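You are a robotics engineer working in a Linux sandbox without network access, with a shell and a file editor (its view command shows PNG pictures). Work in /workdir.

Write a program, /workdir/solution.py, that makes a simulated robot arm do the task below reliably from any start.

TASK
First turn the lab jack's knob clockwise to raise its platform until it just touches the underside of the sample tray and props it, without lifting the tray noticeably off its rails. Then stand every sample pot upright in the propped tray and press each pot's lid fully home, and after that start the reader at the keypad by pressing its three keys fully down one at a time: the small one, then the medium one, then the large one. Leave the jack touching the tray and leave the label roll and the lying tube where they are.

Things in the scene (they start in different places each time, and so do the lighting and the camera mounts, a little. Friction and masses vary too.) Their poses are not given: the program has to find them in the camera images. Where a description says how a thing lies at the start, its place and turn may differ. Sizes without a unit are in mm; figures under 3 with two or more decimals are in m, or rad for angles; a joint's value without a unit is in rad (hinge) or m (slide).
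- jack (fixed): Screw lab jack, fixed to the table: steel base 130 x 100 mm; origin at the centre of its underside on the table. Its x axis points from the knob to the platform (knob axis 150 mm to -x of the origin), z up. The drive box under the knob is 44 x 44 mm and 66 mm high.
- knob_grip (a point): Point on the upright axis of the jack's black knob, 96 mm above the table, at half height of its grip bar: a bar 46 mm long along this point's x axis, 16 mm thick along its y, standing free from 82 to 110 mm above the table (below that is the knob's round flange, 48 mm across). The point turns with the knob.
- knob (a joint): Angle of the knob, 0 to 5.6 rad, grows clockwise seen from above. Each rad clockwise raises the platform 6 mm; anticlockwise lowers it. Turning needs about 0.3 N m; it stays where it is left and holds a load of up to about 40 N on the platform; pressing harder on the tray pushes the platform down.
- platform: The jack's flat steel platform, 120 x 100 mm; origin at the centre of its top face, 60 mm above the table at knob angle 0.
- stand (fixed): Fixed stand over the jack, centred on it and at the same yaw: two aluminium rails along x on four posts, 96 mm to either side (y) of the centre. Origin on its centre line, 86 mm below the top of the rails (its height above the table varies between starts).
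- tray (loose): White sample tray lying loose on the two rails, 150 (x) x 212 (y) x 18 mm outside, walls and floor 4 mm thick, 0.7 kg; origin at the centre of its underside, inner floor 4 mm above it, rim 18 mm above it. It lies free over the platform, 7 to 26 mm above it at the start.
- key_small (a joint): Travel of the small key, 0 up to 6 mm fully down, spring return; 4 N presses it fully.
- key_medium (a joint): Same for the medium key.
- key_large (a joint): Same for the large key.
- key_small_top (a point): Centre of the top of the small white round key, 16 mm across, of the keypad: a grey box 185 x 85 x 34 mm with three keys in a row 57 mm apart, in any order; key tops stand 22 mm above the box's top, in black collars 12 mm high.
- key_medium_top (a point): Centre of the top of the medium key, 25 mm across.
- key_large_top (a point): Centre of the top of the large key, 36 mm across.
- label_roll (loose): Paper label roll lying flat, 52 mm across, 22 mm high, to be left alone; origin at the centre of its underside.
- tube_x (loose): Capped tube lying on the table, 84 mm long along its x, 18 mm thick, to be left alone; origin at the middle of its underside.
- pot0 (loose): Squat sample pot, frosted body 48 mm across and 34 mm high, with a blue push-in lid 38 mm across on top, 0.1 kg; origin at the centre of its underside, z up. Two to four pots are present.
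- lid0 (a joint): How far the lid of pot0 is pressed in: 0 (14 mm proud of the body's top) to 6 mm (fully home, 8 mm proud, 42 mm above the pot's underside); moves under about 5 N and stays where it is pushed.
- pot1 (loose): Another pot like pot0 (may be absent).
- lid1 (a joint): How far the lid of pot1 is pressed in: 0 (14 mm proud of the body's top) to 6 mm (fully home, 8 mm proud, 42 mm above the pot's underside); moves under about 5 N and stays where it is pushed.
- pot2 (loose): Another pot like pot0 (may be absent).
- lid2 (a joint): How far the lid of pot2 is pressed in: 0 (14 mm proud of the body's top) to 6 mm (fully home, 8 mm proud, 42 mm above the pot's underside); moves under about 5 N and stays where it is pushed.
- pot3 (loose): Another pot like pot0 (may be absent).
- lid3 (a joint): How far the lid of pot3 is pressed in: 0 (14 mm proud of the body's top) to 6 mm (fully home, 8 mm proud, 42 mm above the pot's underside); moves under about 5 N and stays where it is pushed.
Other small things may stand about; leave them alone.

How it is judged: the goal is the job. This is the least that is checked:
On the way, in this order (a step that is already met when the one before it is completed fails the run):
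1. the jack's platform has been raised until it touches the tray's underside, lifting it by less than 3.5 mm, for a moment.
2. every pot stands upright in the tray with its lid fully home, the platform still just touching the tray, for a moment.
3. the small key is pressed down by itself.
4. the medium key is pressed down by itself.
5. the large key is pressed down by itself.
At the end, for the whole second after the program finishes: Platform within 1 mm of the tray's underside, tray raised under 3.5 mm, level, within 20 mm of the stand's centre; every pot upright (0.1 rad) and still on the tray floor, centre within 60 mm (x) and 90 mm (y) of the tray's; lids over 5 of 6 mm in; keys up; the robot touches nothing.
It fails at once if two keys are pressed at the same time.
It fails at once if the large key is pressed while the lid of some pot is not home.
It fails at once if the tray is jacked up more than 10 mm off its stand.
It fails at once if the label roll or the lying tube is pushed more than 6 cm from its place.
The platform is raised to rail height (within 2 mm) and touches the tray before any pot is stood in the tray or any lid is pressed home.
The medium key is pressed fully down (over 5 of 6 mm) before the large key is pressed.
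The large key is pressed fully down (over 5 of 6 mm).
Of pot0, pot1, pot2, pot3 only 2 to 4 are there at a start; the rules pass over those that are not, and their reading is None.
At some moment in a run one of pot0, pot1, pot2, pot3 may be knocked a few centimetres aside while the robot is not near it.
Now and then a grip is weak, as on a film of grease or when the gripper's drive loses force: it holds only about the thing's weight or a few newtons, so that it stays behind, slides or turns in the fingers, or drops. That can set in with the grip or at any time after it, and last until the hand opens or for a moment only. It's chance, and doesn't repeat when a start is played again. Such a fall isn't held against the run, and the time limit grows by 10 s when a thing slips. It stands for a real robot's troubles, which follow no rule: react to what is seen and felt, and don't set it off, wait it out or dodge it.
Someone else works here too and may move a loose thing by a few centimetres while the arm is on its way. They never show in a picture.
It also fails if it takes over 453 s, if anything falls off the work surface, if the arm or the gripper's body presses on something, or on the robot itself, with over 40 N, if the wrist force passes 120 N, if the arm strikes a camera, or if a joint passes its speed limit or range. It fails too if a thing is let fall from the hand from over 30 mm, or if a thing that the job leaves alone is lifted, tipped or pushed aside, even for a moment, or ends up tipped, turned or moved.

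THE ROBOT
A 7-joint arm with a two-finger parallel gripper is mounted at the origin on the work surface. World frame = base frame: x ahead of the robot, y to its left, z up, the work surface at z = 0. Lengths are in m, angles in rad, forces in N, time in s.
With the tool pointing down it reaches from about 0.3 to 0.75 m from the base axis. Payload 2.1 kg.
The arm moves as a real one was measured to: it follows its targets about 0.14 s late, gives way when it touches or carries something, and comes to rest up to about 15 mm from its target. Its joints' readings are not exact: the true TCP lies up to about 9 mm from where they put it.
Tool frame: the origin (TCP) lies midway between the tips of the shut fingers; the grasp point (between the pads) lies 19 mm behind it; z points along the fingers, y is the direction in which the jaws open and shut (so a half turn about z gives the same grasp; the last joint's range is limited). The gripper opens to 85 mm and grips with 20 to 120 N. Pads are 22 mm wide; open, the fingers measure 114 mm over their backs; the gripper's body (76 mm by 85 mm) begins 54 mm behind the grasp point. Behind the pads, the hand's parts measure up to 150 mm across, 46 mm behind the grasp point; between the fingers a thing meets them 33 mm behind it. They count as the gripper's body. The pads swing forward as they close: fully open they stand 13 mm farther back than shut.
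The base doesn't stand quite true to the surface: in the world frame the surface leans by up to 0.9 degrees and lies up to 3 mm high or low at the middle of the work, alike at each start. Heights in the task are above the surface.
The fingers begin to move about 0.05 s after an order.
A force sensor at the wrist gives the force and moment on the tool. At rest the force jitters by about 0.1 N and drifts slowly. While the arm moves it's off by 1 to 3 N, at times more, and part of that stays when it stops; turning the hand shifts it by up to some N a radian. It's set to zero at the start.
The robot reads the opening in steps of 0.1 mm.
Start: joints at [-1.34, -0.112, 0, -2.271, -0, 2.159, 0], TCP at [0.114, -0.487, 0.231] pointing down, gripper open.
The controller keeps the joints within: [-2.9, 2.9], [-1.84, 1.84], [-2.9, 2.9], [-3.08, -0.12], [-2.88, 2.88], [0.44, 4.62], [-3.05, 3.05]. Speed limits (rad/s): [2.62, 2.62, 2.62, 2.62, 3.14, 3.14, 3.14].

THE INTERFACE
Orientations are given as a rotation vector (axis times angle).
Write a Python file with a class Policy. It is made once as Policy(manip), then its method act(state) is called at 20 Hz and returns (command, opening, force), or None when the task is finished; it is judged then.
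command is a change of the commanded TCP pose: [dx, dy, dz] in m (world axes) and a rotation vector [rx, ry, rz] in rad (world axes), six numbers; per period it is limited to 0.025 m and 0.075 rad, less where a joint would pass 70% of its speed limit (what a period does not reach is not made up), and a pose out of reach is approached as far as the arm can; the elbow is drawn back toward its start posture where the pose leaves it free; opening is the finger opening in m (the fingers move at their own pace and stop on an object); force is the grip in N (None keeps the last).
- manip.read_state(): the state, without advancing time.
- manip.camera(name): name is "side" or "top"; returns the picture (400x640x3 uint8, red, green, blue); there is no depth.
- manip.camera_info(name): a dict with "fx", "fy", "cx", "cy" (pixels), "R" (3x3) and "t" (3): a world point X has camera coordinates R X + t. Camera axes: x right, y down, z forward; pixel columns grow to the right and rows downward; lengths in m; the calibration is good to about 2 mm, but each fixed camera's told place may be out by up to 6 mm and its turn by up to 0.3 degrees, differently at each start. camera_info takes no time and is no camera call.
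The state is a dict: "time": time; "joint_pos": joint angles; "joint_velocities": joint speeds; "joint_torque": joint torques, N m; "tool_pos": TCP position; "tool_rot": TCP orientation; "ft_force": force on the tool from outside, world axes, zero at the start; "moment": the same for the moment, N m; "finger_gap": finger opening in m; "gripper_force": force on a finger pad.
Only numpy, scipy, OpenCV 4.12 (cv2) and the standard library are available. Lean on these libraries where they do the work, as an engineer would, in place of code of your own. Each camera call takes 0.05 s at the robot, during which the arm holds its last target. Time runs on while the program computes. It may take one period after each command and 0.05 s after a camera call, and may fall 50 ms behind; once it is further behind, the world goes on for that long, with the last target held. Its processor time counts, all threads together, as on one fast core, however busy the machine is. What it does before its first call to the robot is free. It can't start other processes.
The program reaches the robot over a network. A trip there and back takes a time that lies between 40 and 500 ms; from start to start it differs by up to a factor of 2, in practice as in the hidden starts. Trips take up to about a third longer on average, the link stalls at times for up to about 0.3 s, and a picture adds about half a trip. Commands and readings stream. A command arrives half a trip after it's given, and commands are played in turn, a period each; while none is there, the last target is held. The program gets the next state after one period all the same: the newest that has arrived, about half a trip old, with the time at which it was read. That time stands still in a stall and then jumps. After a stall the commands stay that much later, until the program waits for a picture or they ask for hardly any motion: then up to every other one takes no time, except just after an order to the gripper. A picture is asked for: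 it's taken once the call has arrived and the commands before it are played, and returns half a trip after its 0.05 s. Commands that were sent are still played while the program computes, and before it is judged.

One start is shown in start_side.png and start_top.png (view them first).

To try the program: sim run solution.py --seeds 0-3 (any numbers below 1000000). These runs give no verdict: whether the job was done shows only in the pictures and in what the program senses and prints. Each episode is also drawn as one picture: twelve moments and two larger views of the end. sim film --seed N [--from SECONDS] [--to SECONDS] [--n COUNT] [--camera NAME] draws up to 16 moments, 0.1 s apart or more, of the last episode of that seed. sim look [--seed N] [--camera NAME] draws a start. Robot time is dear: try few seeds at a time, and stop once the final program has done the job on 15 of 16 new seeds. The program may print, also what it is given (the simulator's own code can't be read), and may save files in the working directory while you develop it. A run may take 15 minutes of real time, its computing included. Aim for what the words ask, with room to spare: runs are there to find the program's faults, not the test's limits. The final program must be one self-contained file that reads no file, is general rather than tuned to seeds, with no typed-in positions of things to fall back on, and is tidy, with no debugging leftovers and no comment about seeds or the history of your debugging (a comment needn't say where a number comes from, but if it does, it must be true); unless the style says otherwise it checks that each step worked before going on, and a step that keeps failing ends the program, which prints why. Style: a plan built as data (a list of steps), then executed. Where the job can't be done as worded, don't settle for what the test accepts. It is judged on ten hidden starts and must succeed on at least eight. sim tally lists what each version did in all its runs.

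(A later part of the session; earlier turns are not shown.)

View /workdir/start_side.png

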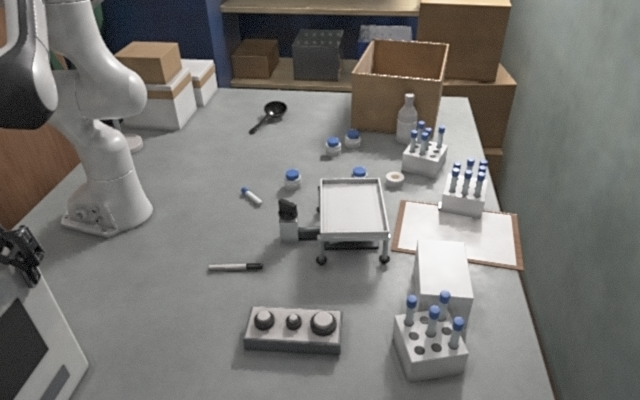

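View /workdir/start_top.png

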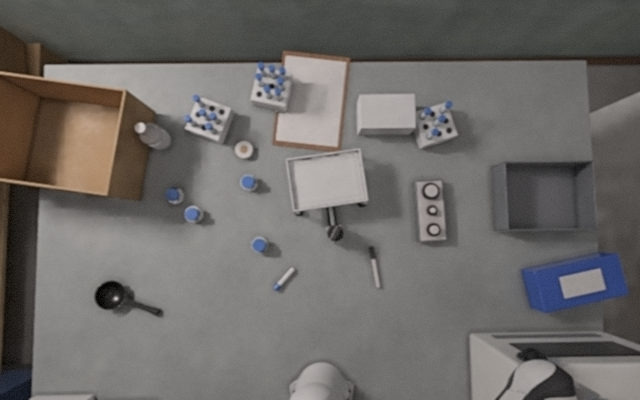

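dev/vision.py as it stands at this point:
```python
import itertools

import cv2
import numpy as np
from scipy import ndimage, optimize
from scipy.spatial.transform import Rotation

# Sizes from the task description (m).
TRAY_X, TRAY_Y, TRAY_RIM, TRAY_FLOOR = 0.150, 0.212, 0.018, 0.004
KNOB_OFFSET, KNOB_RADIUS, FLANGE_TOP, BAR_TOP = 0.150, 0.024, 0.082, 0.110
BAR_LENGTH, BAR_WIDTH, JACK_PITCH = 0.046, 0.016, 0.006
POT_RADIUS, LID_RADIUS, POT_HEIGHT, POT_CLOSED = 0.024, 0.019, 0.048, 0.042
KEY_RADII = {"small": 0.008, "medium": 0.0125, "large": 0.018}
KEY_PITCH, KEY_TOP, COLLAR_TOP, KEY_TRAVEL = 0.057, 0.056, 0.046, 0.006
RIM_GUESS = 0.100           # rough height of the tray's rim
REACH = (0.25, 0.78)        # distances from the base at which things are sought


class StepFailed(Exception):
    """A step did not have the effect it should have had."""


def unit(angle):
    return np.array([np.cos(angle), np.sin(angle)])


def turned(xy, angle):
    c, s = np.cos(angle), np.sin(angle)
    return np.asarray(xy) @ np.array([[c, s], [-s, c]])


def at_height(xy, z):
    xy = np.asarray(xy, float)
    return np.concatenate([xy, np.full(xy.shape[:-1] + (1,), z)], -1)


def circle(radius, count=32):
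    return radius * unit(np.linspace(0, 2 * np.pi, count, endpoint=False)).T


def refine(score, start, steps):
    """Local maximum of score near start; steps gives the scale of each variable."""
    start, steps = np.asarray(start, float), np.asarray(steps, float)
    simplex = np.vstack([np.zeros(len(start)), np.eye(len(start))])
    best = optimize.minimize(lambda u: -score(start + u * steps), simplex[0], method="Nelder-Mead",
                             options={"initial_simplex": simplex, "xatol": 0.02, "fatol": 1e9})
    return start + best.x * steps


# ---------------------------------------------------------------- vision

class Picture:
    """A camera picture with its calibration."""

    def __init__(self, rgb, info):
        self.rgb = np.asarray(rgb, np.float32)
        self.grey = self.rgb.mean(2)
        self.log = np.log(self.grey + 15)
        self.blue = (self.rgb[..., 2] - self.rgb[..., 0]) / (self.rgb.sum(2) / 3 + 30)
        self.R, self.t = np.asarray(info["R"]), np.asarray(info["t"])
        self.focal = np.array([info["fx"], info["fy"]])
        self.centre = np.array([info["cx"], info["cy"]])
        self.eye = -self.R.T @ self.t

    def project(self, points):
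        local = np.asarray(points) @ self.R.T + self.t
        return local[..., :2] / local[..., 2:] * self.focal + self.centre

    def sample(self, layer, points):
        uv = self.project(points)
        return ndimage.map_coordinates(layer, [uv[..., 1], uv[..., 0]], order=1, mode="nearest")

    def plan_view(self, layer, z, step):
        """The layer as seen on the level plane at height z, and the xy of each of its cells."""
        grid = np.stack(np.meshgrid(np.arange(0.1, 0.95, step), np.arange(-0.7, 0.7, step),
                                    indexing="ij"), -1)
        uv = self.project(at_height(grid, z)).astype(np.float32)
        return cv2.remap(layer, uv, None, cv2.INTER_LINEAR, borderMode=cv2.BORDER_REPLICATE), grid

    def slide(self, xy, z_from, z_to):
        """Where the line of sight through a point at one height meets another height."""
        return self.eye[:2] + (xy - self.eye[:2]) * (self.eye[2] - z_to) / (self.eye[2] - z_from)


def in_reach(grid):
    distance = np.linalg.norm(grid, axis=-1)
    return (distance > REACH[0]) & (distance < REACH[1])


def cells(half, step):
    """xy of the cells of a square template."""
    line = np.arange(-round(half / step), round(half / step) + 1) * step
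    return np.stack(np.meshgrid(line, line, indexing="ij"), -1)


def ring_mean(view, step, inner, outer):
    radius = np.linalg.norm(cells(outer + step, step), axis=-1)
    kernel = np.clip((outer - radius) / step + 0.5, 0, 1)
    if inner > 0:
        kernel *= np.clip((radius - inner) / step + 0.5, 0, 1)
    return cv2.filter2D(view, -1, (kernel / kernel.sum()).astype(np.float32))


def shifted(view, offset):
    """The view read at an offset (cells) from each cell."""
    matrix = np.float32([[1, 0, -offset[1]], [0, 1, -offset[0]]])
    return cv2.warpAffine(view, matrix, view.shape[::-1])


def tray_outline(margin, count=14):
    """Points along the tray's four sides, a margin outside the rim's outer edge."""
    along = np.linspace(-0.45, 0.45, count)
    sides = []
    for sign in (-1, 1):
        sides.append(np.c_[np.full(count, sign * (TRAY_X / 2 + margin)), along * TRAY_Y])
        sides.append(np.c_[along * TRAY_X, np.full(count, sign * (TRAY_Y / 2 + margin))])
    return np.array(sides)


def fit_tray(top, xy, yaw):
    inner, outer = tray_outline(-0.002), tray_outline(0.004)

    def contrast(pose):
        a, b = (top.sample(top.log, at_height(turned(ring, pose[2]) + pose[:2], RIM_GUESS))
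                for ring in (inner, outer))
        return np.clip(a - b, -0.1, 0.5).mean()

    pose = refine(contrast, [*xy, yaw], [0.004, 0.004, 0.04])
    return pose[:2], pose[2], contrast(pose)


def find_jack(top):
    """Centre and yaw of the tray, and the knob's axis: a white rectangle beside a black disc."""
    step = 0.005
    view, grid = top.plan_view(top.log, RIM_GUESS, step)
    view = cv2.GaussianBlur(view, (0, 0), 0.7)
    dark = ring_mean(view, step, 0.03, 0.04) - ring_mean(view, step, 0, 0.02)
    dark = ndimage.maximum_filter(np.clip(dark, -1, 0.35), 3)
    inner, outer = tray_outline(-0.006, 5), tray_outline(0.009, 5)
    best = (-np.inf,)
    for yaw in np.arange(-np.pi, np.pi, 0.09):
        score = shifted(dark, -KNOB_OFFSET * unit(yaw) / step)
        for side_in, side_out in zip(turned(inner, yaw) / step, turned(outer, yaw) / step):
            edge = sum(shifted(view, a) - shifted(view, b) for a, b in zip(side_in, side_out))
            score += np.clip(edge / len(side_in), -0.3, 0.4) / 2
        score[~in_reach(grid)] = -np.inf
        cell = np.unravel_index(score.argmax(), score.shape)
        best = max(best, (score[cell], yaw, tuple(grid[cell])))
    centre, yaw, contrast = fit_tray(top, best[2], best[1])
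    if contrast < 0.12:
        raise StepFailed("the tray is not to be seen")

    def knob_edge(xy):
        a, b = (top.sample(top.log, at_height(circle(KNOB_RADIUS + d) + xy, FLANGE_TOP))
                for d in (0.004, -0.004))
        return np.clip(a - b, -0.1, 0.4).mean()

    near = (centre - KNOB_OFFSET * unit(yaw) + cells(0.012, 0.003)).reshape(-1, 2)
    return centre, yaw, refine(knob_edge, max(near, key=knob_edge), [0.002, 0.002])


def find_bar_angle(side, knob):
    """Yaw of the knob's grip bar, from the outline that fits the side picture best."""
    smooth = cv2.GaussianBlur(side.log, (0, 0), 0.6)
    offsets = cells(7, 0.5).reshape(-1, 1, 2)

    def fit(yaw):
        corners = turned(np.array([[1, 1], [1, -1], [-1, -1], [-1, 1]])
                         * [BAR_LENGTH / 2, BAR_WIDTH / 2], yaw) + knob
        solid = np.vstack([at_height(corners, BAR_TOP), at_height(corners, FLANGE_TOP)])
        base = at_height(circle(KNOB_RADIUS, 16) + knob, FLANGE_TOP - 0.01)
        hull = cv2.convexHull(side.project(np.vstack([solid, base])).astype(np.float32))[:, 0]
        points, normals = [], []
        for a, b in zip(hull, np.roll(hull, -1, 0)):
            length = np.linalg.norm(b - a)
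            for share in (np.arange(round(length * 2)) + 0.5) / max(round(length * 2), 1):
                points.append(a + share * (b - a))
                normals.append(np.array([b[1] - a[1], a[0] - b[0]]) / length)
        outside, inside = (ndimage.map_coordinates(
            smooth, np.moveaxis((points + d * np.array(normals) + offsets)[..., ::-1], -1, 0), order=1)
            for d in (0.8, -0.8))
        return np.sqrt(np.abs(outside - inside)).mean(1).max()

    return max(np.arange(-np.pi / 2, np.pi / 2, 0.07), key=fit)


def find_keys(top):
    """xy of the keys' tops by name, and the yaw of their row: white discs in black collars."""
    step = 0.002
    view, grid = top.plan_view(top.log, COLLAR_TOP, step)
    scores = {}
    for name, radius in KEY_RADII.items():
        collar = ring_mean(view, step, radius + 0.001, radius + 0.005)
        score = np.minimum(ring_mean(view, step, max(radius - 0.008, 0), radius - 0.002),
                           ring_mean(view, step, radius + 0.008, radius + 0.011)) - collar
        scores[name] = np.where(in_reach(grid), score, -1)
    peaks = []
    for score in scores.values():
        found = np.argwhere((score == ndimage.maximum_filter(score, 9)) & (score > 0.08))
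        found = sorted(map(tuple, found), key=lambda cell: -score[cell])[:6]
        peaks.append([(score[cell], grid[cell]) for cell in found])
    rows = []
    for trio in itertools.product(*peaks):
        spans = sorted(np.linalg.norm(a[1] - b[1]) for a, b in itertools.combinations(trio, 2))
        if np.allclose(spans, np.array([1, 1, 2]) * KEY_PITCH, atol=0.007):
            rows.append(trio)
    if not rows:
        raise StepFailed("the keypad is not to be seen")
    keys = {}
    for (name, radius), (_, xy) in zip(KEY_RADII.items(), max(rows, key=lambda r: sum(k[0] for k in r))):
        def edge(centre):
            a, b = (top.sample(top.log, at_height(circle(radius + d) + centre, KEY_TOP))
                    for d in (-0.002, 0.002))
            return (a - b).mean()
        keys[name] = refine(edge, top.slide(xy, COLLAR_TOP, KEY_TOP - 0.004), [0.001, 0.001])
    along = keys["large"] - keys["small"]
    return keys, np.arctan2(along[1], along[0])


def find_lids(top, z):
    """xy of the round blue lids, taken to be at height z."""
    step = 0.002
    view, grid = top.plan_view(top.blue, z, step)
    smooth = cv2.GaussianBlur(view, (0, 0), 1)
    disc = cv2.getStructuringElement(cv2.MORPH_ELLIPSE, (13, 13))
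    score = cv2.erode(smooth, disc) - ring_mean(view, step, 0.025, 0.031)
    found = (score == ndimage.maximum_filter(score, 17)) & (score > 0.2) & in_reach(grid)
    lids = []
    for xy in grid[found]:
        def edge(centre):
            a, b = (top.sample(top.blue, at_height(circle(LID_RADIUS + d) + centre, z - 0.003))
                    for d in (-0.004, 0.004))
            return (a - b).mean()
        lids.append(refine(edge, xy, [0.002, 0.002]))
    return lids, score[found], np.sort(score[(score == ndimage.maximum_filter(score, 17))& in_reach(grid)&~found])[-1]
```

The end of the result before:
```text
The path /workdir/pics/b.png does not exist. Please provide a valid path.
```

```bash
cd /workdir; sed -i 's/    if contrast < 0.12:/    print(best,centre,yaw,contrast)\n    if contrast < -0.12:/' dev/vision.py; python3 dev/tv.py
```

```text
(np.float32(1.1312165), np.float64(2.978407346410197), (np.float64(0.18000000000000008), np.float64(0.5800000000000012))) [0.18711088 0.56220054] 3.1078832328446704 0.0723261
0 [0.187 0.562] 3.11 knob rel [-133.4   -0.3] bar 3.21 [[529.0, -321.0], [416.0, -316.0], [472.0, -319.0]] [0.39 0.41] 0.2 [0.66 0.32 0.16 0.07]
(np.float32(1.0815133), np.float64(2.2584073464101984), (np.float64(0.22500000000000012), np.float64(0.6850000000000012))) [0.22566057 0.68435827] 2.273288469837288 0.043611415
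1 [0.226 0.684] 2.27 knob rel [-141.1    7.1] bar 3.42 [[457.0, -322.0], [568.0, -307.0], [513.0, -314.0]] [0.41 0.42 0.4 ] 0.15 [0.64 0.39 0.19 0.08]
(np.float32(1.15), np.float64(2.978407346410197), (np.float64(0.18000000000000008), np.float64(0.5800000000000012))) [0.18550193 0.57531179] 3.059290952939745 0.06681086
2 [0.186 0.575] 3.06 knob rel [-132.6   -5. ] bar 3.16 [[431.0, -394.0], [488.0, -390.0], [544.0, -386.0]] [0.41 0.4  0.39] 0.19 [0.85 0.35 0.16 0.07]
(np.float32(1.15), np.float64(2.978407346410197), (np.float64(0.18000000000000008), np.float64(0.5800000000000012))) [0.1824419  0.57674066] 3.062518754941401 0.07371223
3 [0.182 0.577] 3.06 knob rel [-125.2  -15.1] bar 3.23 [[598.0, -329.0], [542.0, -328.0], [485.0, -327.0]] [0.38 0.37 0.38] 0.16 [0.82 0.34 0.16 0.07]
(np.float32(1.1242435), np.float64(2.978407346410197), (np.float64(0.18000000000000008), np.float64(0.6100000000000012))) [0.1852103  0.61821242] 2.935463737272089 0.04651596
4 [0.185 0.618] 2.94 knob rel [-137.3   10. ] bar 2.06 [[552.0, -415.0], [440.0, -409.0], [496.0, -412.0]] [0.4  0.39 0.35 0.4 ] 0.17 [0.72 0.32 0.16 0.07]
(np.float32(1.15), np.float64(2.978407346410197), (np.float64(0.18000000000000008), np.float64(0.5800000000000012))) [0.17958169 0.58104535] 3.023120432870564 0.06387259
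5 [0.18  0.581] 3.02 knob rel [-144.1   -7.9] bar 3.33 [[419.0, -375.0], [474.0, -369.0], [530.0, -362.0]] [0.39 0.41] 0.18 [0.64 0.32 0.16 0.06]
(np.float32(1.1207695), np.float64(2.2584073464101984), (np.float64(0.16500000000000006), np.float64(0.6050000000000011))) [0.15936785 0.60886769] 2.309173082681535 0.044706915
6 [0.159 0.609] 2.31 knob rel [-148.1    9.5] bar 0.8 [[448.0, -428.0], [505.0, -421.0], [561.0, -414.0]] [0.37 0.39 0.36] 0.14 [0.76 0.35 0.16 0.06]
(np.float32(1.1337558), np.float64(1.9884073464101988), (np.float64(0.2200000000000001), np.float64(0.6550000000000014))) [0.21878087 0.67232648] 2.006887697566865 0.051094975
7 [0.219 0.672] 2.01 knob rel [-145.7    9.7] bar 1.27 [[584.0, -379.0], [472.0, -386.0], [528.0, -383.0]] [0.2  0.39 0.42 0.37 0.39] 0.17 [0.69 0.34 0.17 0.07]
(np.float32(1.1445724), np.float64(2.978407346410197), (np.float64(0.18000000000000008), np.float64(0.5850000000000011))) [0.18234067 0.57531163] 3.055860352795187 0.06653185
8 [0.182 0.575] 3.06 knob rel [-137.3   11.5] bar 3.16 [[470.0, -371.0], [582.0, -378.0], [526.0, -374.0]] [0.36 0.4 ] 0.17 [0.63 0.31 0.15 0.06]
(np.float32(1.1285282), np.float64(2.978407346410197), (np.float64(0.18000000000000008), np.float64(0.5750000000000013))) [0.18593419 0.57182011] 3.0435431439353127 0.06030075
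9 [0.186 0.572] 3.04 knob rel [-126.2  -18.4] bar 3.14 [[434.0, -319.0], [490.0, -310.0], [546.0, -300.0]] [0.42 0.4  0.42] 0.18 [0.65 0.32 0.15 0.06]
(np.float32(1.088743), np.float64(2.978407346410197), (np.float64(0.18000000000000008), np.float64(0.6000000000000012))) [0.18178445 0.58535343] 3.116105500026296 0.07282179
10 [0.182 0.585] 3.12 knob rel [-137.3    6.4] bar 3.36 [[410.0, -338.0], [523.0, -341.0], [467.0, -340.0]] [0.31 0.32 0.36] 0.18 [0.63 0.3  0.15 0.07]
(np.float32(1.1270721), np.float64(2.348407346410198), (np.float64(0.2200000000000001), np.float64(0.6750000000000014))) [0.2238928  0.67464409] 2.3485865969135316 0.058464024
11 [0.224 0.675] 2.35 knob rel [-112.5    7.6] bar 2.31 [[489.0, -338.0], [600.0, -320.0], [544.0, -329.0]] [0.4 0.4] 0.18 [0.61 0.3  0.14 0.06]
(np.float32(1.145133), np.float64(2.978407346410197), (np.float64(0.18000000000000008), np.float64(0.5800000000000012))) [0.18005139 0.57702861] 2.962469933979816 0.05763306
12 [0.18  0.577] 2.96 knob rel [-135.3  -10. ] bar 3.2 [[565.0, -386.0], [510.0, -395.0], [454.0, -404.0]] [0.42 0.42 0.41 0.41] 0.16 [0.63 0.32 0.15 0.07]
(np.float32(1.0985049), np.float64(2.348407346410198), (np.float64(0.2000000000000001), np.float64(0.6450000000000011))) [0.19997192 0.64966321] 2.291104765100949 0.03569564
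13 [0.2  0.65] 2.29 knob rel [-135.    -0.2] bar 2.39 [[603.0, -308.0], [547.0, -300.0], [491.0, -292.0]] [0.35 0.36 0.34 0.31] 0.15 [0.64 0.31 0.15 0.06]
(np.float32(1.1489999), np.float64(2.618407346410198), (np.float64(0.18000000000000008), np.float64(0.6200000000000012))) [0.18093377 0.62531941] 2.5242757141076164 0.048902683
14 [0.181 0.625] 2.52 knob rel [-131.1   -5.5] bar 1.86 [[551.0, -413.0], [495.0, -417.0], [439.0, -421.0]] [0.41 0.42 0.4  0.36] 0.17 [0.61 0.31 0.15 0.06]
(np.float32(1.0484594), np.float64(2.2584073464101984), (np.float64(0.2200000000000001), np.float64(0.6800000000000013))) [0.22340331 0.67862754] 2.3314793859401353 0.043283734
15 [0.223 0.679] 2.33 knob rel [-134.2   -3.1] bar 2.29 [[449.0, -310.0], [505.0, -313.0], [561.0, -316.0]] [0.36 0.32] 0.16 [0.64 0.31 0.14 0.06]
(np.float32(1.1389114), np.float64(2.348407346410198), (np.float64(0.2200000000000001), np.float64(0.6650000000000011))) [0.22353554 0.6663388 ] 2.332364478461408 0.055342734
16 [0.224 0.666] 2.33 knob rel [-138.9   -4.2] bar 1.24 [[561.0, -357.0], [451.0, -336.0], [506.0, -347.0]] [0.4  0.4  0.37] 0.18 [0.64 0.35 0.17 0.08]
(np.float32(1.0262961), np.float64(2.528407346410198), (np.float64(0.18500000000000008), np.float64(0.6300000000000012))) [0.18714469 0.64043709] 2.5102066484443473 0.039827798
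17 [0.187 0.64 ] 2.51 knob rel [-148.6   -7.3] bar 1.21 [[456.0, -377.0], [511.0, -388.0], [567.0, -398.0]] [0.34 0.35 0.37 0.38] 0.16 [0.76 0.39 0.16 0.07]
(np.float32(1.15), np.float64(2.978407346410197), (np.float64(0.18000000000000008), np.float64(0.5800000000000012))) [0.18180431 0.5776715 ] 3.0641366923930677 0.057737418
18 [0.182 0.578] 3.06 knob rel [-135.   -12.2] bar 3.23 [[483.0, -302.0], [427.0, -307.0], [539.0, -298.0]] [0.2  0.41 0.38 0.38] 0.18 [0.63 0.31 0.16 0.07]
(np.float32(1.0600755), np.float64(2.978407346410197), (np.float64(0.18000000000000008), np.float64(0.6050000000000011))) [0.18401394 0.60060318] 2.9837802956192956 0.05061206
19 [0.184 0.601] 2.98 knob rel [-137.7   17.3] bar 3.08 [[599.0, -286.0], [655.0, -285.0], [543.0, -286.0]] [0.3  0.34] 0.16 [0.68 0.33 0.16 0.06]
(np.float32(1.15), np.float64(2.978407346410197), (np.float64(0.18000000000000008), np.float64(0.5950000000000013))) [0.17714287 0.5789947 ] 3.124619875334333 0.07161576
20 [0.177 0.579] 3.12 knob rel [-129.8   -1.2] bar 3.44 [[553.0, -311.0], [440.0, -309.0], [497.0, -310.0]] [0.39 0.4 ] 0.18 [0.72 0.34 0.17 0.07]
(np.float32(1.046964), np.float64(2.978407346410197), (np.float64(0.18000000000000008), np.float64(0.5800000000000012))) [0.18214011 0.57490326] 3.032925463011484 0.06536355
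21 [0.182 0.575] 3.03 knob rel [-135.8   -8.9] bar 1.73 [[494.0, -272.0], [551.0, -270.0], [607.0, -268.0]] [0.32 0.34 0.37 0.33] 0.17 [0.76 0.38 0.15 0.07]
(np.float32(1.131948), np.float64(2.1684073464101985), (np.float64(0.2100000000000001), np.float64(0.6600000000000013))) [0.2127147  0.66223103] 2.2384680235904484 0.049303915
22 [0.213 0.662] 2.24 knob rel [-153.3   -4.4] bar 1.57 [[419.0, -384.0], [475.0, -378.0], [531.0, -374.0]] [0.4  0.41 0.46] 0.18 [0.68 0.37 0.16 0.07]
(np.float32(1.1454108), np.float64(2.528407346410198), (np.float64(0.19000000000000009), np.float64(0.6250000000000011))) [0.19141408 0.6211818 ] 2.5872801653201556 0.040691536
23 [0.191 0.621] 2.59 knob rel [-141.1    0.7] bar 2.83 [[397.0, -392.0], [508.0, -378.0], [452.0, -385.0]] [0.38 0.35] 0.18 [0.74 0.36 0.16 0.07]
```

```bash
cd /workdir; sed -i '/print(best,centre/d; s/contrast < -0.12/contrast < 0.12/; s/return cv2.warpAffine(view, matrix, view.shape\[::-1\])/return cv2.warpAffine(view, matrix, view.shape[::-1], borderMode=cv2.BORDER_REPLICATE)/' dev/vision.py
python3 - <<'E'
s=open('/workdir/dev/vision.py').read()
s=s.replace("""    score = cv2.erode(smooth, disc) - ring_mean(view, step, 0.025, 0.031)
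""","""    around = ring_mean(view, step, 0.025, 0.031)
    least, most = cv2.erode(smooth, disc), cv2.dilate(smooth, disc)
    score = (least - around) / np.maximum(most - around, 0.25)
""").replace("(score > 0.2) & in","(score > 0.55) & in")
open('/workdir/dev/vision.py','w').write(s)
E
python3 dev/tv.py
```

View /workdir/pics/a.png

View /workdir/pics/b.png

```text
0 [ 0.591 -0.034] -0.22 knob rel [-149.4   -5.4] bar 0.86 [[529.0, -321.0], [416.0, -316.0], [472.0, -319.0]] [0.62 0.74 0.76 0.76] 0.52 [0.8  0.46 0.18 0.08]
1 [0.601 0.025] 0.18 knob rel [-151.3    3.2] bar 0.91 [[457.0, -322.0], [568.0, -307.0], [513.0, -314.0]] [0.61 0.58 0.56 0.73 0.74 0.71] 0.54 [0.74 0.5  0.17 0.09]
2 [ 0.572 -0.112] -0.18 knob rel [-148.1   -5.5] bar 0.69 [[431.0, -394.0], [488.0, -390.0], [544.0, -386.0]] [0.73 0.73 0.74 0.73 0.75] 0.46 [0.8  0.56 0.17 0.09]
3 [ 0.618 -0.054] 0.02 knob rel [-150.2   -0.7] bar 0.61 [[598.0, -329.0], [542.0, -328.0], [485.0, -327.0]] [0.55 0.65 0.72 0.74 0.72] 0.51 [0.69 0.52 0.17 0.08]
4 [ 0.613 -0.095] -0.18 knob rel [-151.8   -3.1] bar 0.48 [[552.0, -415.0], [440.0, -409.0], [496.0, -412.0]] [0.59 0.66 0.72 0.73 0.75 0.73] 0.54 [0.72 0.5  0.18 0.08]
5 [ 0.578 -0.022] -0.1 knob rel [-148.    -4.9] bar 0.7 [[419.0, -375.0], [474.0, -369.0], [530.0, -362.0]] [0.65 0.67 0.71 0.73] 0.54 [0.75 0.53 0.18 0.08]
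6 [ 0.591 -0.113] -0.03 knob rel [-151.2    3.5] bar 0.35 [[448.0, -428.0], [505.0, -421.0], [561.0, -414.0]] [0.57 0.75 0.76 0.72] 0.42 [0.84 0.83 0.21 0.1 ]
7 [ 0.619 -0.042] -0.12 knob rel [-150.2   -3.5] bar 0.54 [[584.0, -379.0], [472.0, -386.0], [528.0, -383.0]] [0.69 0.7  0.77 0.74 0.75 0.71] 0.52 [1.07 0.76 0.22 0.11]
8 [ 0.609 -0.045] 0.1 knob rel [-148.    -3.5] bar -0.01 [[470.0, -371.0], [582.0, -378.0], [526.0, -374.0]] [0.58 0.67 0.77 0.75] 0.42 [1.14 0.75 0.17 0.08]
9 [ 0.605 -0.034] 0.09 knob rel [-148.    -3.4] bar -0.16 [[434.0, -319.0], [490.0, -310.0], [546.0, -300.0]] [0.65 0.64 0.73 0.74 0.75] 0.51 [0.67 0.49 0.15 0.08]
10 [ 0.6   -0.043] -0.15 knob rel [-148.4   -5.1] bar 0.58 [[410.0, -338.0], [523.0, -341.0], [467.0, -340.0]] [0.67 0.75 0.72 0.76] 0.54 [0.75 0.48 0.17 0.1 ]
11 [ 0.643 -0.016] -0.19 knob rel [-150.7   -2.3] bar 0.76 [[489.0, -338.0], [600.0, -320.0], [544.0, -329.0]] [0.61 0.7  0.73 0.76] 0.53 [0.69 0.47 0.18 0.08]
12 [ 0.612 -0.036] -0.13 knob rel [-152.5   -3.3] bar 0.39 [[565.0, -386.0], [510.0, -395.0], [454.0, -404.0]] [0.62 0.63 0.73 0.76 0.75 0.72] 0.53 [0.84 0.64 0.19 0.1 ]
13 [0.674 0.033] -0.08 knob rel [-153.3   -1. ] bar 0.65 [[603.0, -308.0], [547.0, -300.0], [491.0, -292.0]] [0.59 0.74 0.74 0.75 0.76] 0.46 [0.92 0.58 0.16 0.09]
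14 [ 0.628 -0.108] 0.13 knob rel [-151.6   -4.7] bar 0.72 [[551.0, -413.0], [495.0, -417.0], [439.0, -421.0]] [0.58 0.67 0.77 0.75 0.77 0.74] 0.54 [0.73 0.51 0.17 0.1 ]
15 [0.6   0.041] -0.17 knob rel [-151.1   -1.4] bar 0.7 [[449.0, -310.0], [505.0, -313.0], [561.0, -316.0]] [0.6  0.74 0.75] 0.5 [0.88 0.43 0.15 0.06]
16 [ 0.603 -0.049] -0.05 knob rel [-149.8   -0.6] bar 0.54 [[561.0, -357.0], [451.0, -336.0], [506.0, -347.0]] [0.55 0.58 0.65 0.74 0.73 0.72] 0.37 [0.69 0.52 0.15 0.08]
17 [ 0.629 -0.1  ] -0.05 knob rel [-149.9    2.7] bar -1.07 [[456.0, -377.0], [511.0, -388.0], [567.0, -398.0]] [0.62 0.74 0.77 0.75 0.77] 0.53 [0.68 0.5  0.16 0.07]
18 [0.602 0.033] -0.17 knob rel [-150.8    1.4] bar 0.91 [[483.0, -302.0], [427.0, -307.0], [539.0, -298.0]] [0.6  0.62 0.65 0.68 0.62 0.74 0.76 0.72] 0.48 [0.66 0.44 0.16 0.09]
19 [0.682 0.061] -0.18 knob rel [-148.4   -4.5] bar 0.76 [[599.0, -286.0], [655.0, -285.0], [543.0, -286.0]] [0.6  0.74 0.74] 0.54 [0.66 0.43 0.16 0.07]
20 [ 0.601 -0.016] 0.0 knob rel [-151.9   -3.5] bar 0.87 [[553.0, -311.0], [440.0, -309.0], [497.0, -310.0]] [0.59 0.71 0.69 0.73] 0.4 [0.66 0.43 0.15 0.09]
21 [0.684 0.031] -0.16 knob rel [-151.9   -0.3] bar 0.92 [[494.0, -272.0], [551.0, -270.0], [607.0, -268.0]] [0.58 0.66 0.73 0.77 0.74 0.7 ] 0.54 [0.71 0.44 0.16 0.08]
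22 [ 0.59  -0.117] 0.04 knob rel [-147.3   -4.7] bar 0.56 [[419.0, -384.0], [475.0, -378.0], [531.0, -374.0]] [0.7  0.75 0.74 0.79] 0.52 [0.65 0.47 0.15 0.07]
23 [ 0.583 -0.085] -0.17 knob rel [-151.1   -2.4] bar -1.26 [[397.0, -392.0], [508.0, -378.0], [452.0, -385.0]] [0.64 0.66 0.76 0.75] 0.47 [0.63 0.46 0.15 0.07]
```

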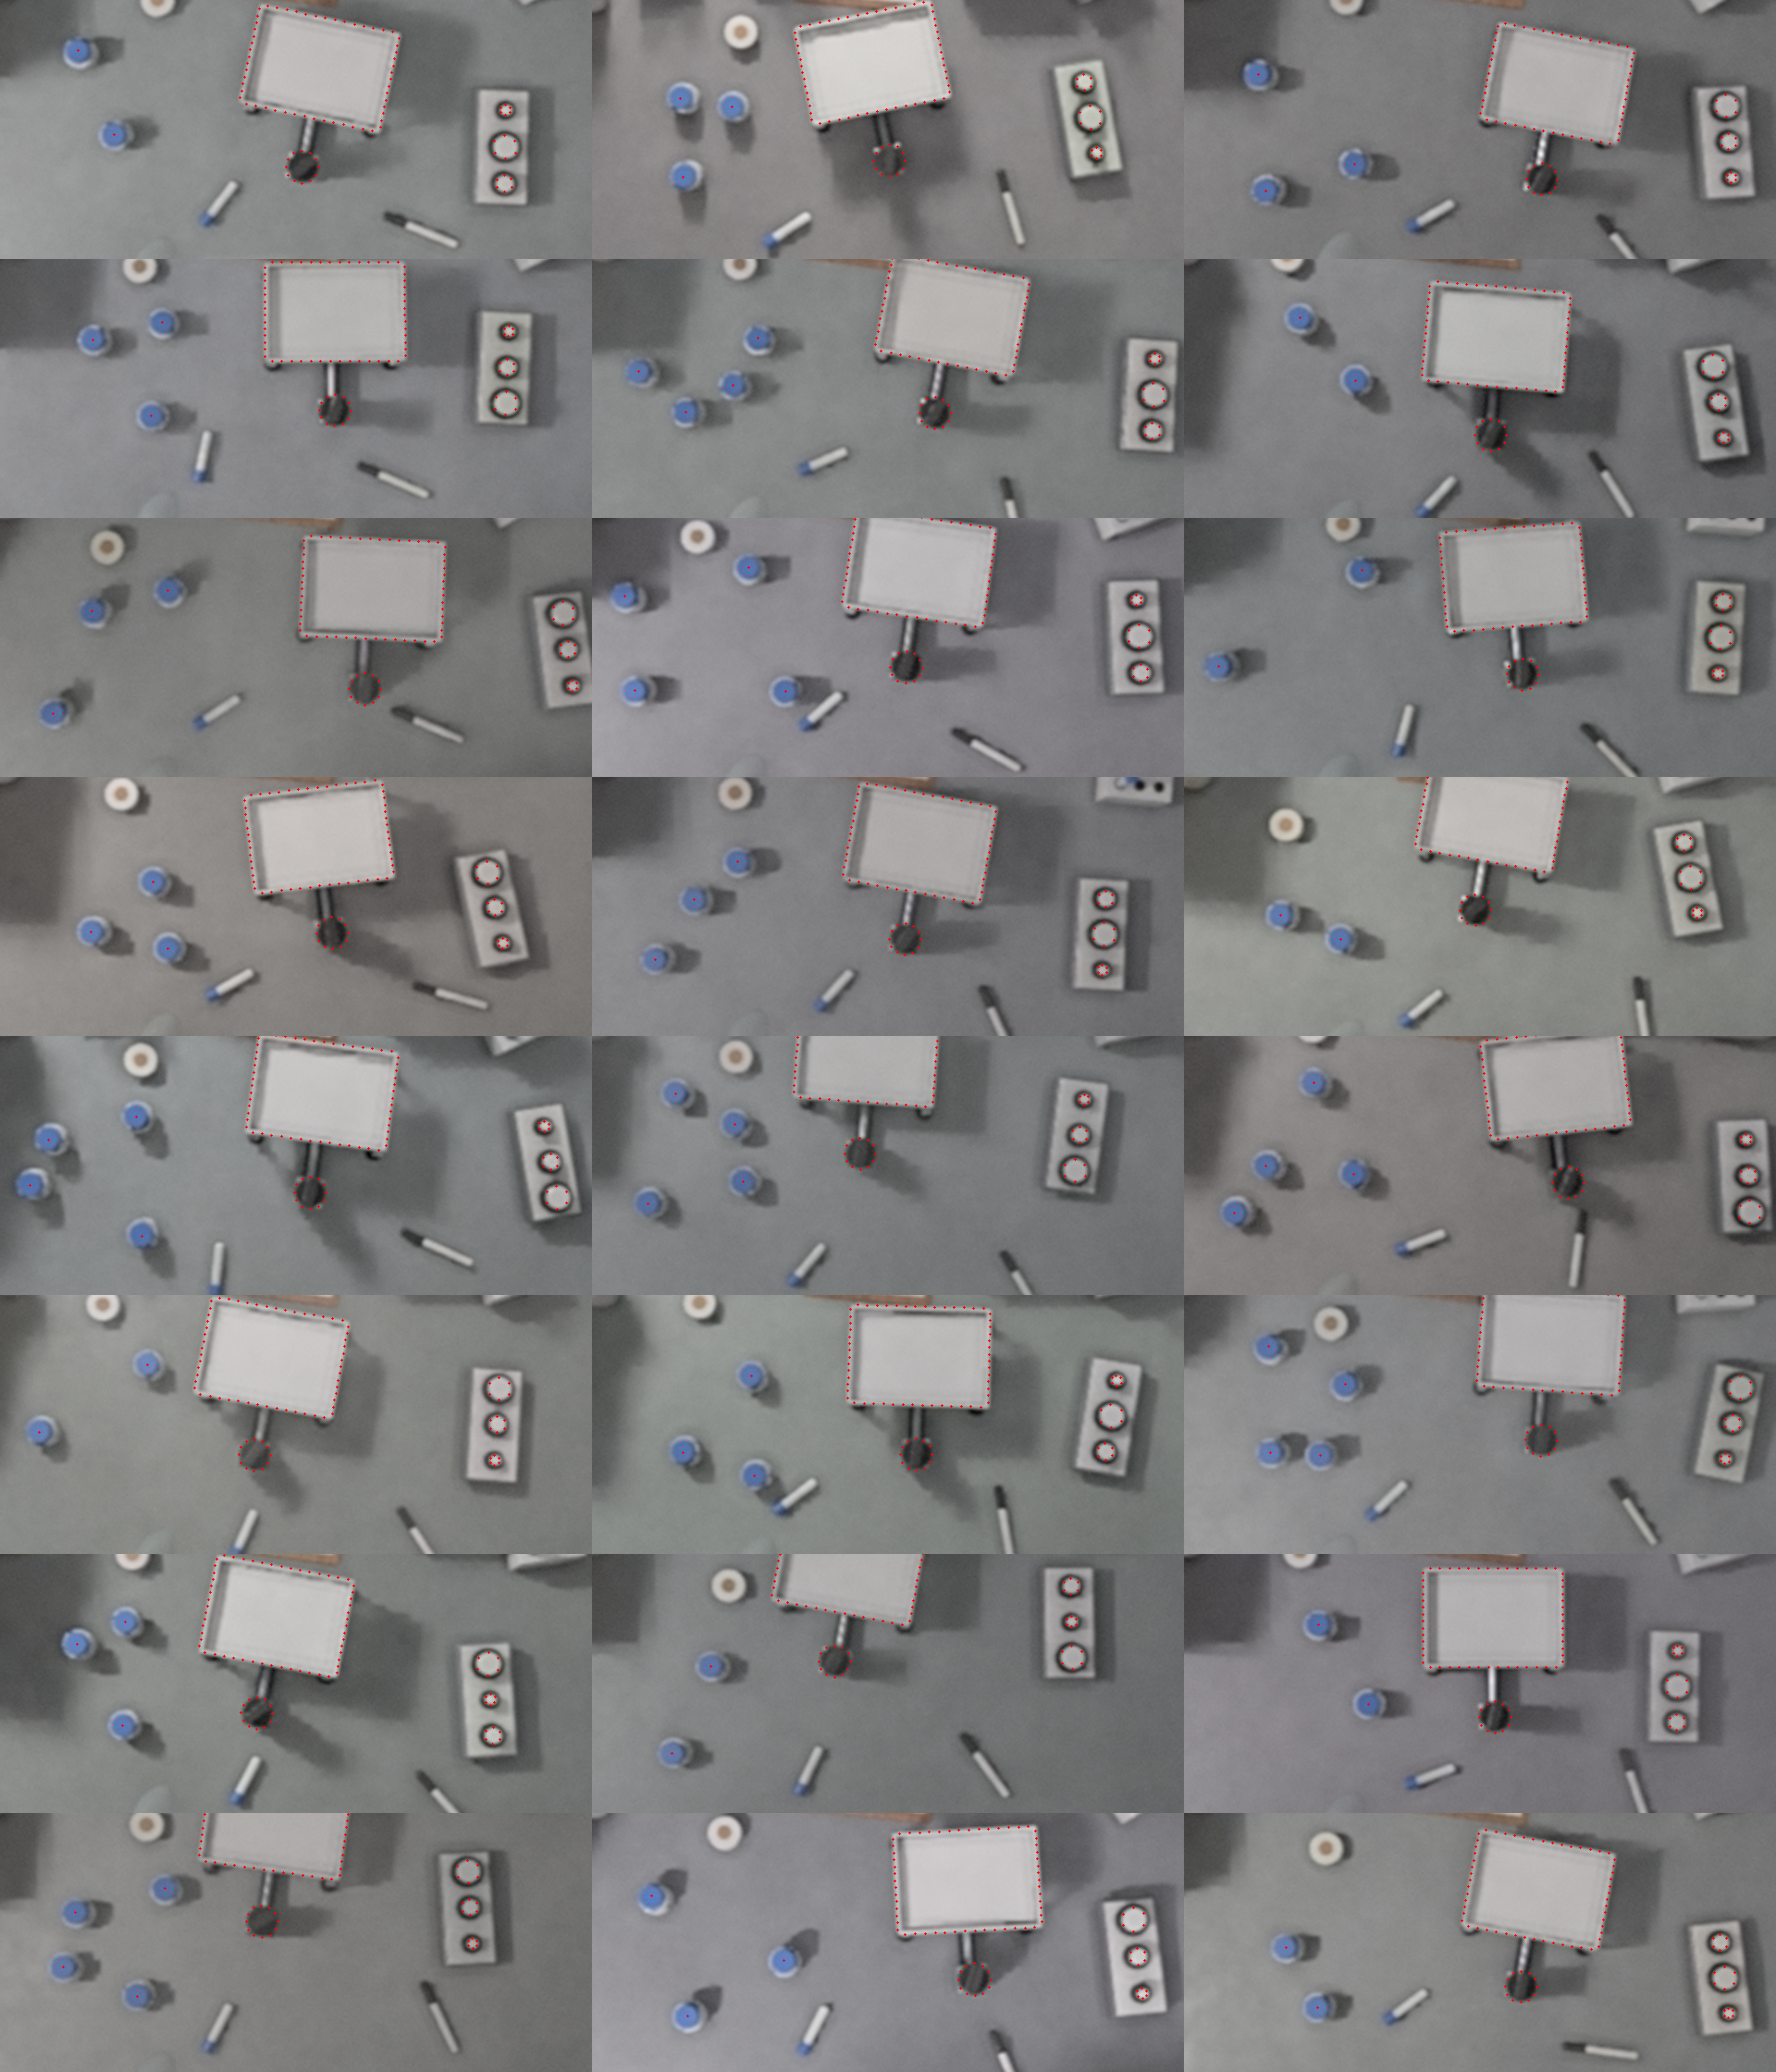

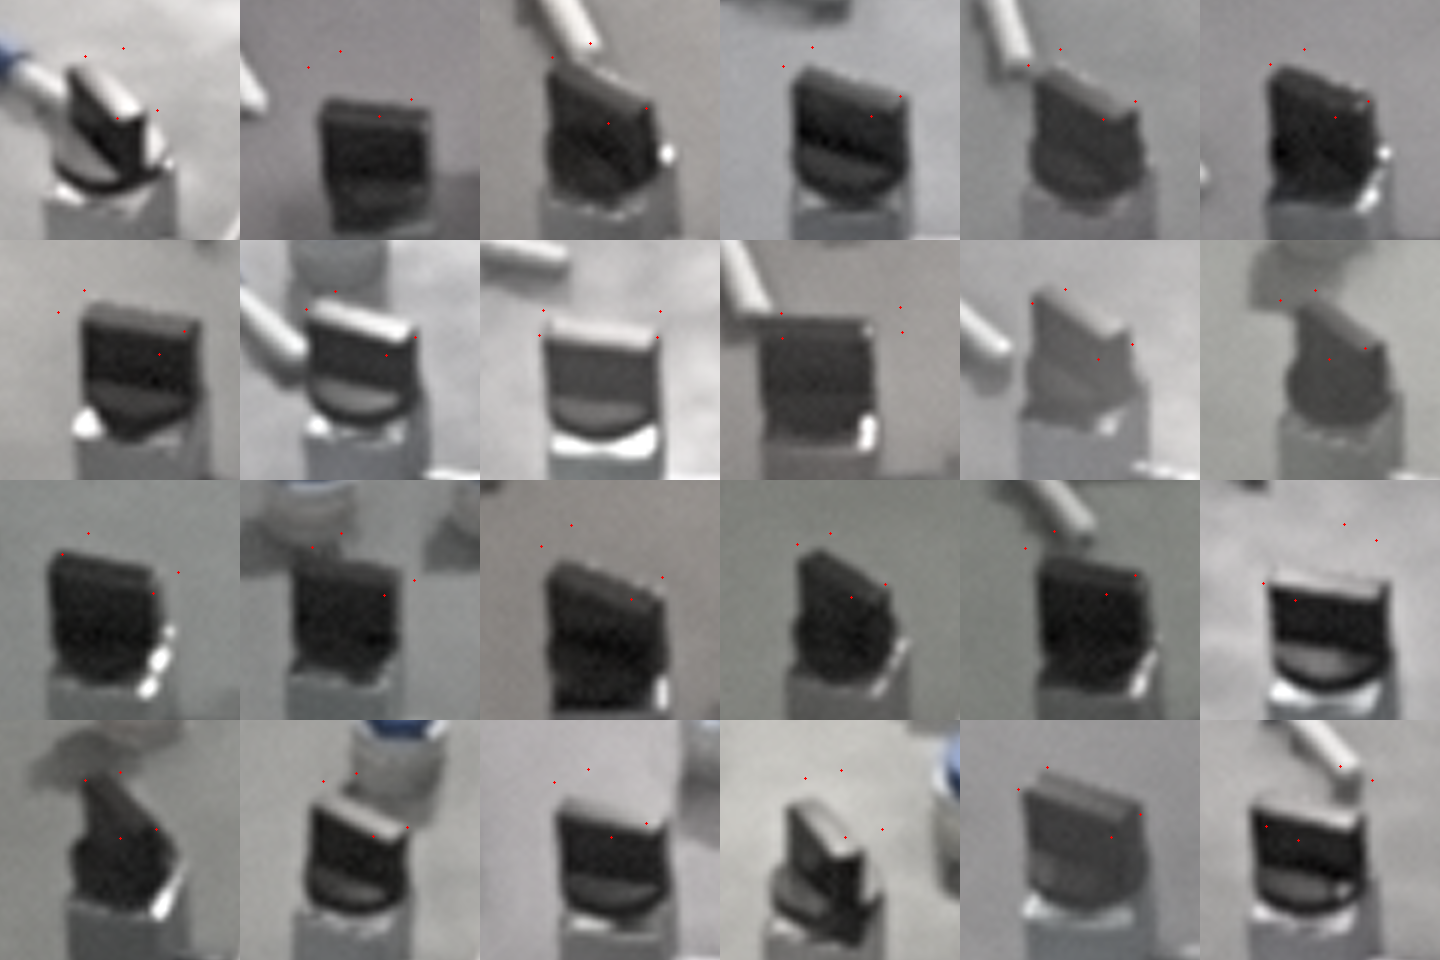

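```bash
cd /workdir; python3 - <<'E'
s=open('/workdir/dev/vision.py').read()
a=s.index("def find_bar_angle"); b=s.index("def find_keys")
s=s[:a]+'''def find_bar_angle(side, knob):
    """Yaw of the knob's grip bar: the one whose evenly shaded faces explain the side picture best."""
    zoom, half, slack = 3, 14, 7
    middle = side.project(at_height(knob, FLANGE_TOP + 0.008))
    size = 2 * half * zoom
    patch = cv2.getRectSubPix(side.log, (2 * (half + slack),) * 2, tuple(middle))
    patch = cv2.resize(patch - patch.mean(), None, fx=zoom, fy=zoom, interpolation=cv2.INTER_CUBIC)

    def paint(canvas, points, value):
        uv = (side.project(points) - middle + half) * zoom
        cv2.fillConvexPoly(canvas, cv2.convexHull((uv * 16).astype(np.int32)), value, shift=4)

    def disc(z, radius=KNOB_RADIUS):
        return at_height(circle(radius) + knob, z)

    window = np.zeros((size, size), np.float32)
    paint(window, np.vstack([disc(FLANGE_TOP - 0.004, 0.028), disc(BAR_TOP + 0.002, 0.028)]), 1)
    spread = (cv2.matchTemplate(patch ** 2, window, cv2.TM_CCORR)
              - cv2.matchTemplate(patch, window, cv2.TM_CCORR) ** 2 / window.sum())

    def explained(yaw):
        corners = turned(np.array([[1, 1], [1, -1], [-1, -1], [-1, 1]])
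                         * [BAR_LENGTH / 2, BAR_WIDTH / 2], yaw) + knob
        faces = np.zeros((size, size), np.uint8)
        paint(faces, np.vstack([disc(FLANGE_TOP - 0.012), disc(FLANGE_TOP)]), 1)
        paint(faces, disc(FLANGE_TOP), 2)
        paint(faces, np.vstack([at_height(corners, FLANGE_TOP), at_height(corners, BAR_TOP)]), 3)
        paint(faces, at_height(corners, BAR_TOP), 4)
        masks = [cv2.GaussianBlur(np.float32(faces == k), (0, 0), 0.6 * zoom) * window for k in range(5)]
        flat = np.reshape(masks, (5, -1))
        sums = np.array([cv2.matchTemplate(patch, mask, cv2.TM_CCORR) for mask in masks])
        fitted = np.einsum("iuv,ij,juv->uv", sums, np.linalg.inv(flat @ flat.T), sums)
        return ((fitted - sums.sum(0) ** 2 / window.sum()) / (spread + 0.02 * window.sum())).max()

    return max(np.arange(-np.pi / 2, np.pi / 2, 0.07), key=explained)


'''+s[b:]
s=s.replace("""    around = ring_mean(view, step, 0.025, 0.031)
    least, most = cv2.erode(smooth, disc), cv2.dilate(smooth, disc)
    score = (least - around) / np.maximum(most - around, 0.25)
""","""    around = np.sort([shifted(smooth, offset) for offset in circle(0.028 / step, 16)], 0)[-4]
    score = cv2.erode(smooth, disc) - around
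""").replace("(score > 0.55) & in","(score > 0.2) & in")
open('/workdir/dev/vision.py','w').write(s)
E
python3 dev/tv.py | sed 's/knob rel.*bar/bar/; s/\[\[.*\]\]//'
```

View /workdir/pics/b.png

```text
0 [ 0.591 -0.034] -0.22 bar 0.86  [0.39 0.39] 0.09 [0.75 0.21 0.17 0.13]
1 [0.601 0.025] 0.18 bar 1.47  [0.41 0.41 0.39] 0.12 [0.66 0.17 0.15 0.13]
2 [ 0.572 -0.112] -0.18 bar 0.55  [0.4  0.39 0.36] 0.1 [0.68 0.18 0.15 0.12]
3 [ 0.618 -0.054] 0.02 bar 0.68  [0.37 0.36 0.38] 0.08 [0.67 0.2  0.15 0.13]
4 [ 0.613 -0.095] -0.18 bar 0.48  [0.38 0.38 0.34 0.4 ] 0.09 [0.68 0.18 0.17 0.15]
5 [ 0.578 -0.022] -0.1 bar 0.63  [0.39 0.4 ] 0.11 [0.7  0.21 0.15 0.12]
6 [ 0.591 -0.113] -0.03 bar 1.26  [0.36 0.38 0.35] 0.09 [0.8  0.21 0.16 0.14]
7 [ 0.619 -0.042] -0.12 bar 0.33  [0.38 0.41 0.36 0.37] 0.09 [0.85 0.18 0.16 0.14]
8 [ 0.609 -0.045] 0.1 bar 0.13  [0.35 0.39] 0.08 [0.85 0.2  0.16 0.13]
9 [ 0.605 -0.034] 0.09 bar -0.09  [0.4  0.38 0.41] 0.1 [0.81 0.19 0.16 0.14]
10 [ 0.6   -0.043] -0.15 bar 0.58  [0.3  0.31 0.36] 0.09 [0.7  0.19 0.16 0.14]
11 [ 0.643 -0.016] -0.19 bar 0.69  [0.4  0.39] 0.1 [0.73 0.2  0.19 0.16]
12 [ 0.612 -0.036] -0.13 bar -0.24  [0.41 0.4  0.4  0.4 ] 0.11 [0.78 0.26 0.17 0.14]
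13 [0.674 0.033] -0.08 bar 0.58  [0.35 0.35 0.33 0.31] 0.09 [0.74 0.21 0.2  0.15]
14 [ 0.628 -0.108] 0.13 bar 0.86  [0.41 0.41 0.39 0.36] 0.1 [0.68 0.17 0.16 0.13]
15 [0.6   0.041] -0.17 bar 0.7  [0.35 0.32] 0.13 [0.69 0.2  0.17 0.12]
16 [ 0.603 -0.049] -0.05 bar 0.61  [0.4  0.39 0.37] 0.1 [0.7  0.17 0.15 0.12]
17 [ 0.629 -0.1  ] -0.05 bar 0.05  [0.34 0.34 0.37 0.37] 0.09 [0.68 0.17 0.14 0.12]
18 [0.602 0.033] -0.17 bar 0.98  [0.4  0.36 0.37] 0.11 [0.66 0.17 0.15 0.13]
19 [0.682 0.061] -0.18 bar 0.55  [0.29 0.33] 0.09 [0.7  0.25 0.19 0.14]
20 [ 0.601 -0.016] 0.0 bar 0.45  [0.38 0.39] 0.1 [0.83 0.17 0.15 0.12]
21 [0.684 0.031] -0.16 bar 0.99  [0.32 0.33 0.36 0.33] 0.09 [0.71 0.17 0.15 0.13]
22 [ 0.59  -0.117] 0.04 bar 0.49  [0.39 0.4  0.45] 0.1 [0.7  0.17 0.15 0.13]
23 [ 0.583 -0.085] -0.17 bar 0.21  [0.37 0.34] 0.1 [0.84 0.17 0.16 0.12]
```

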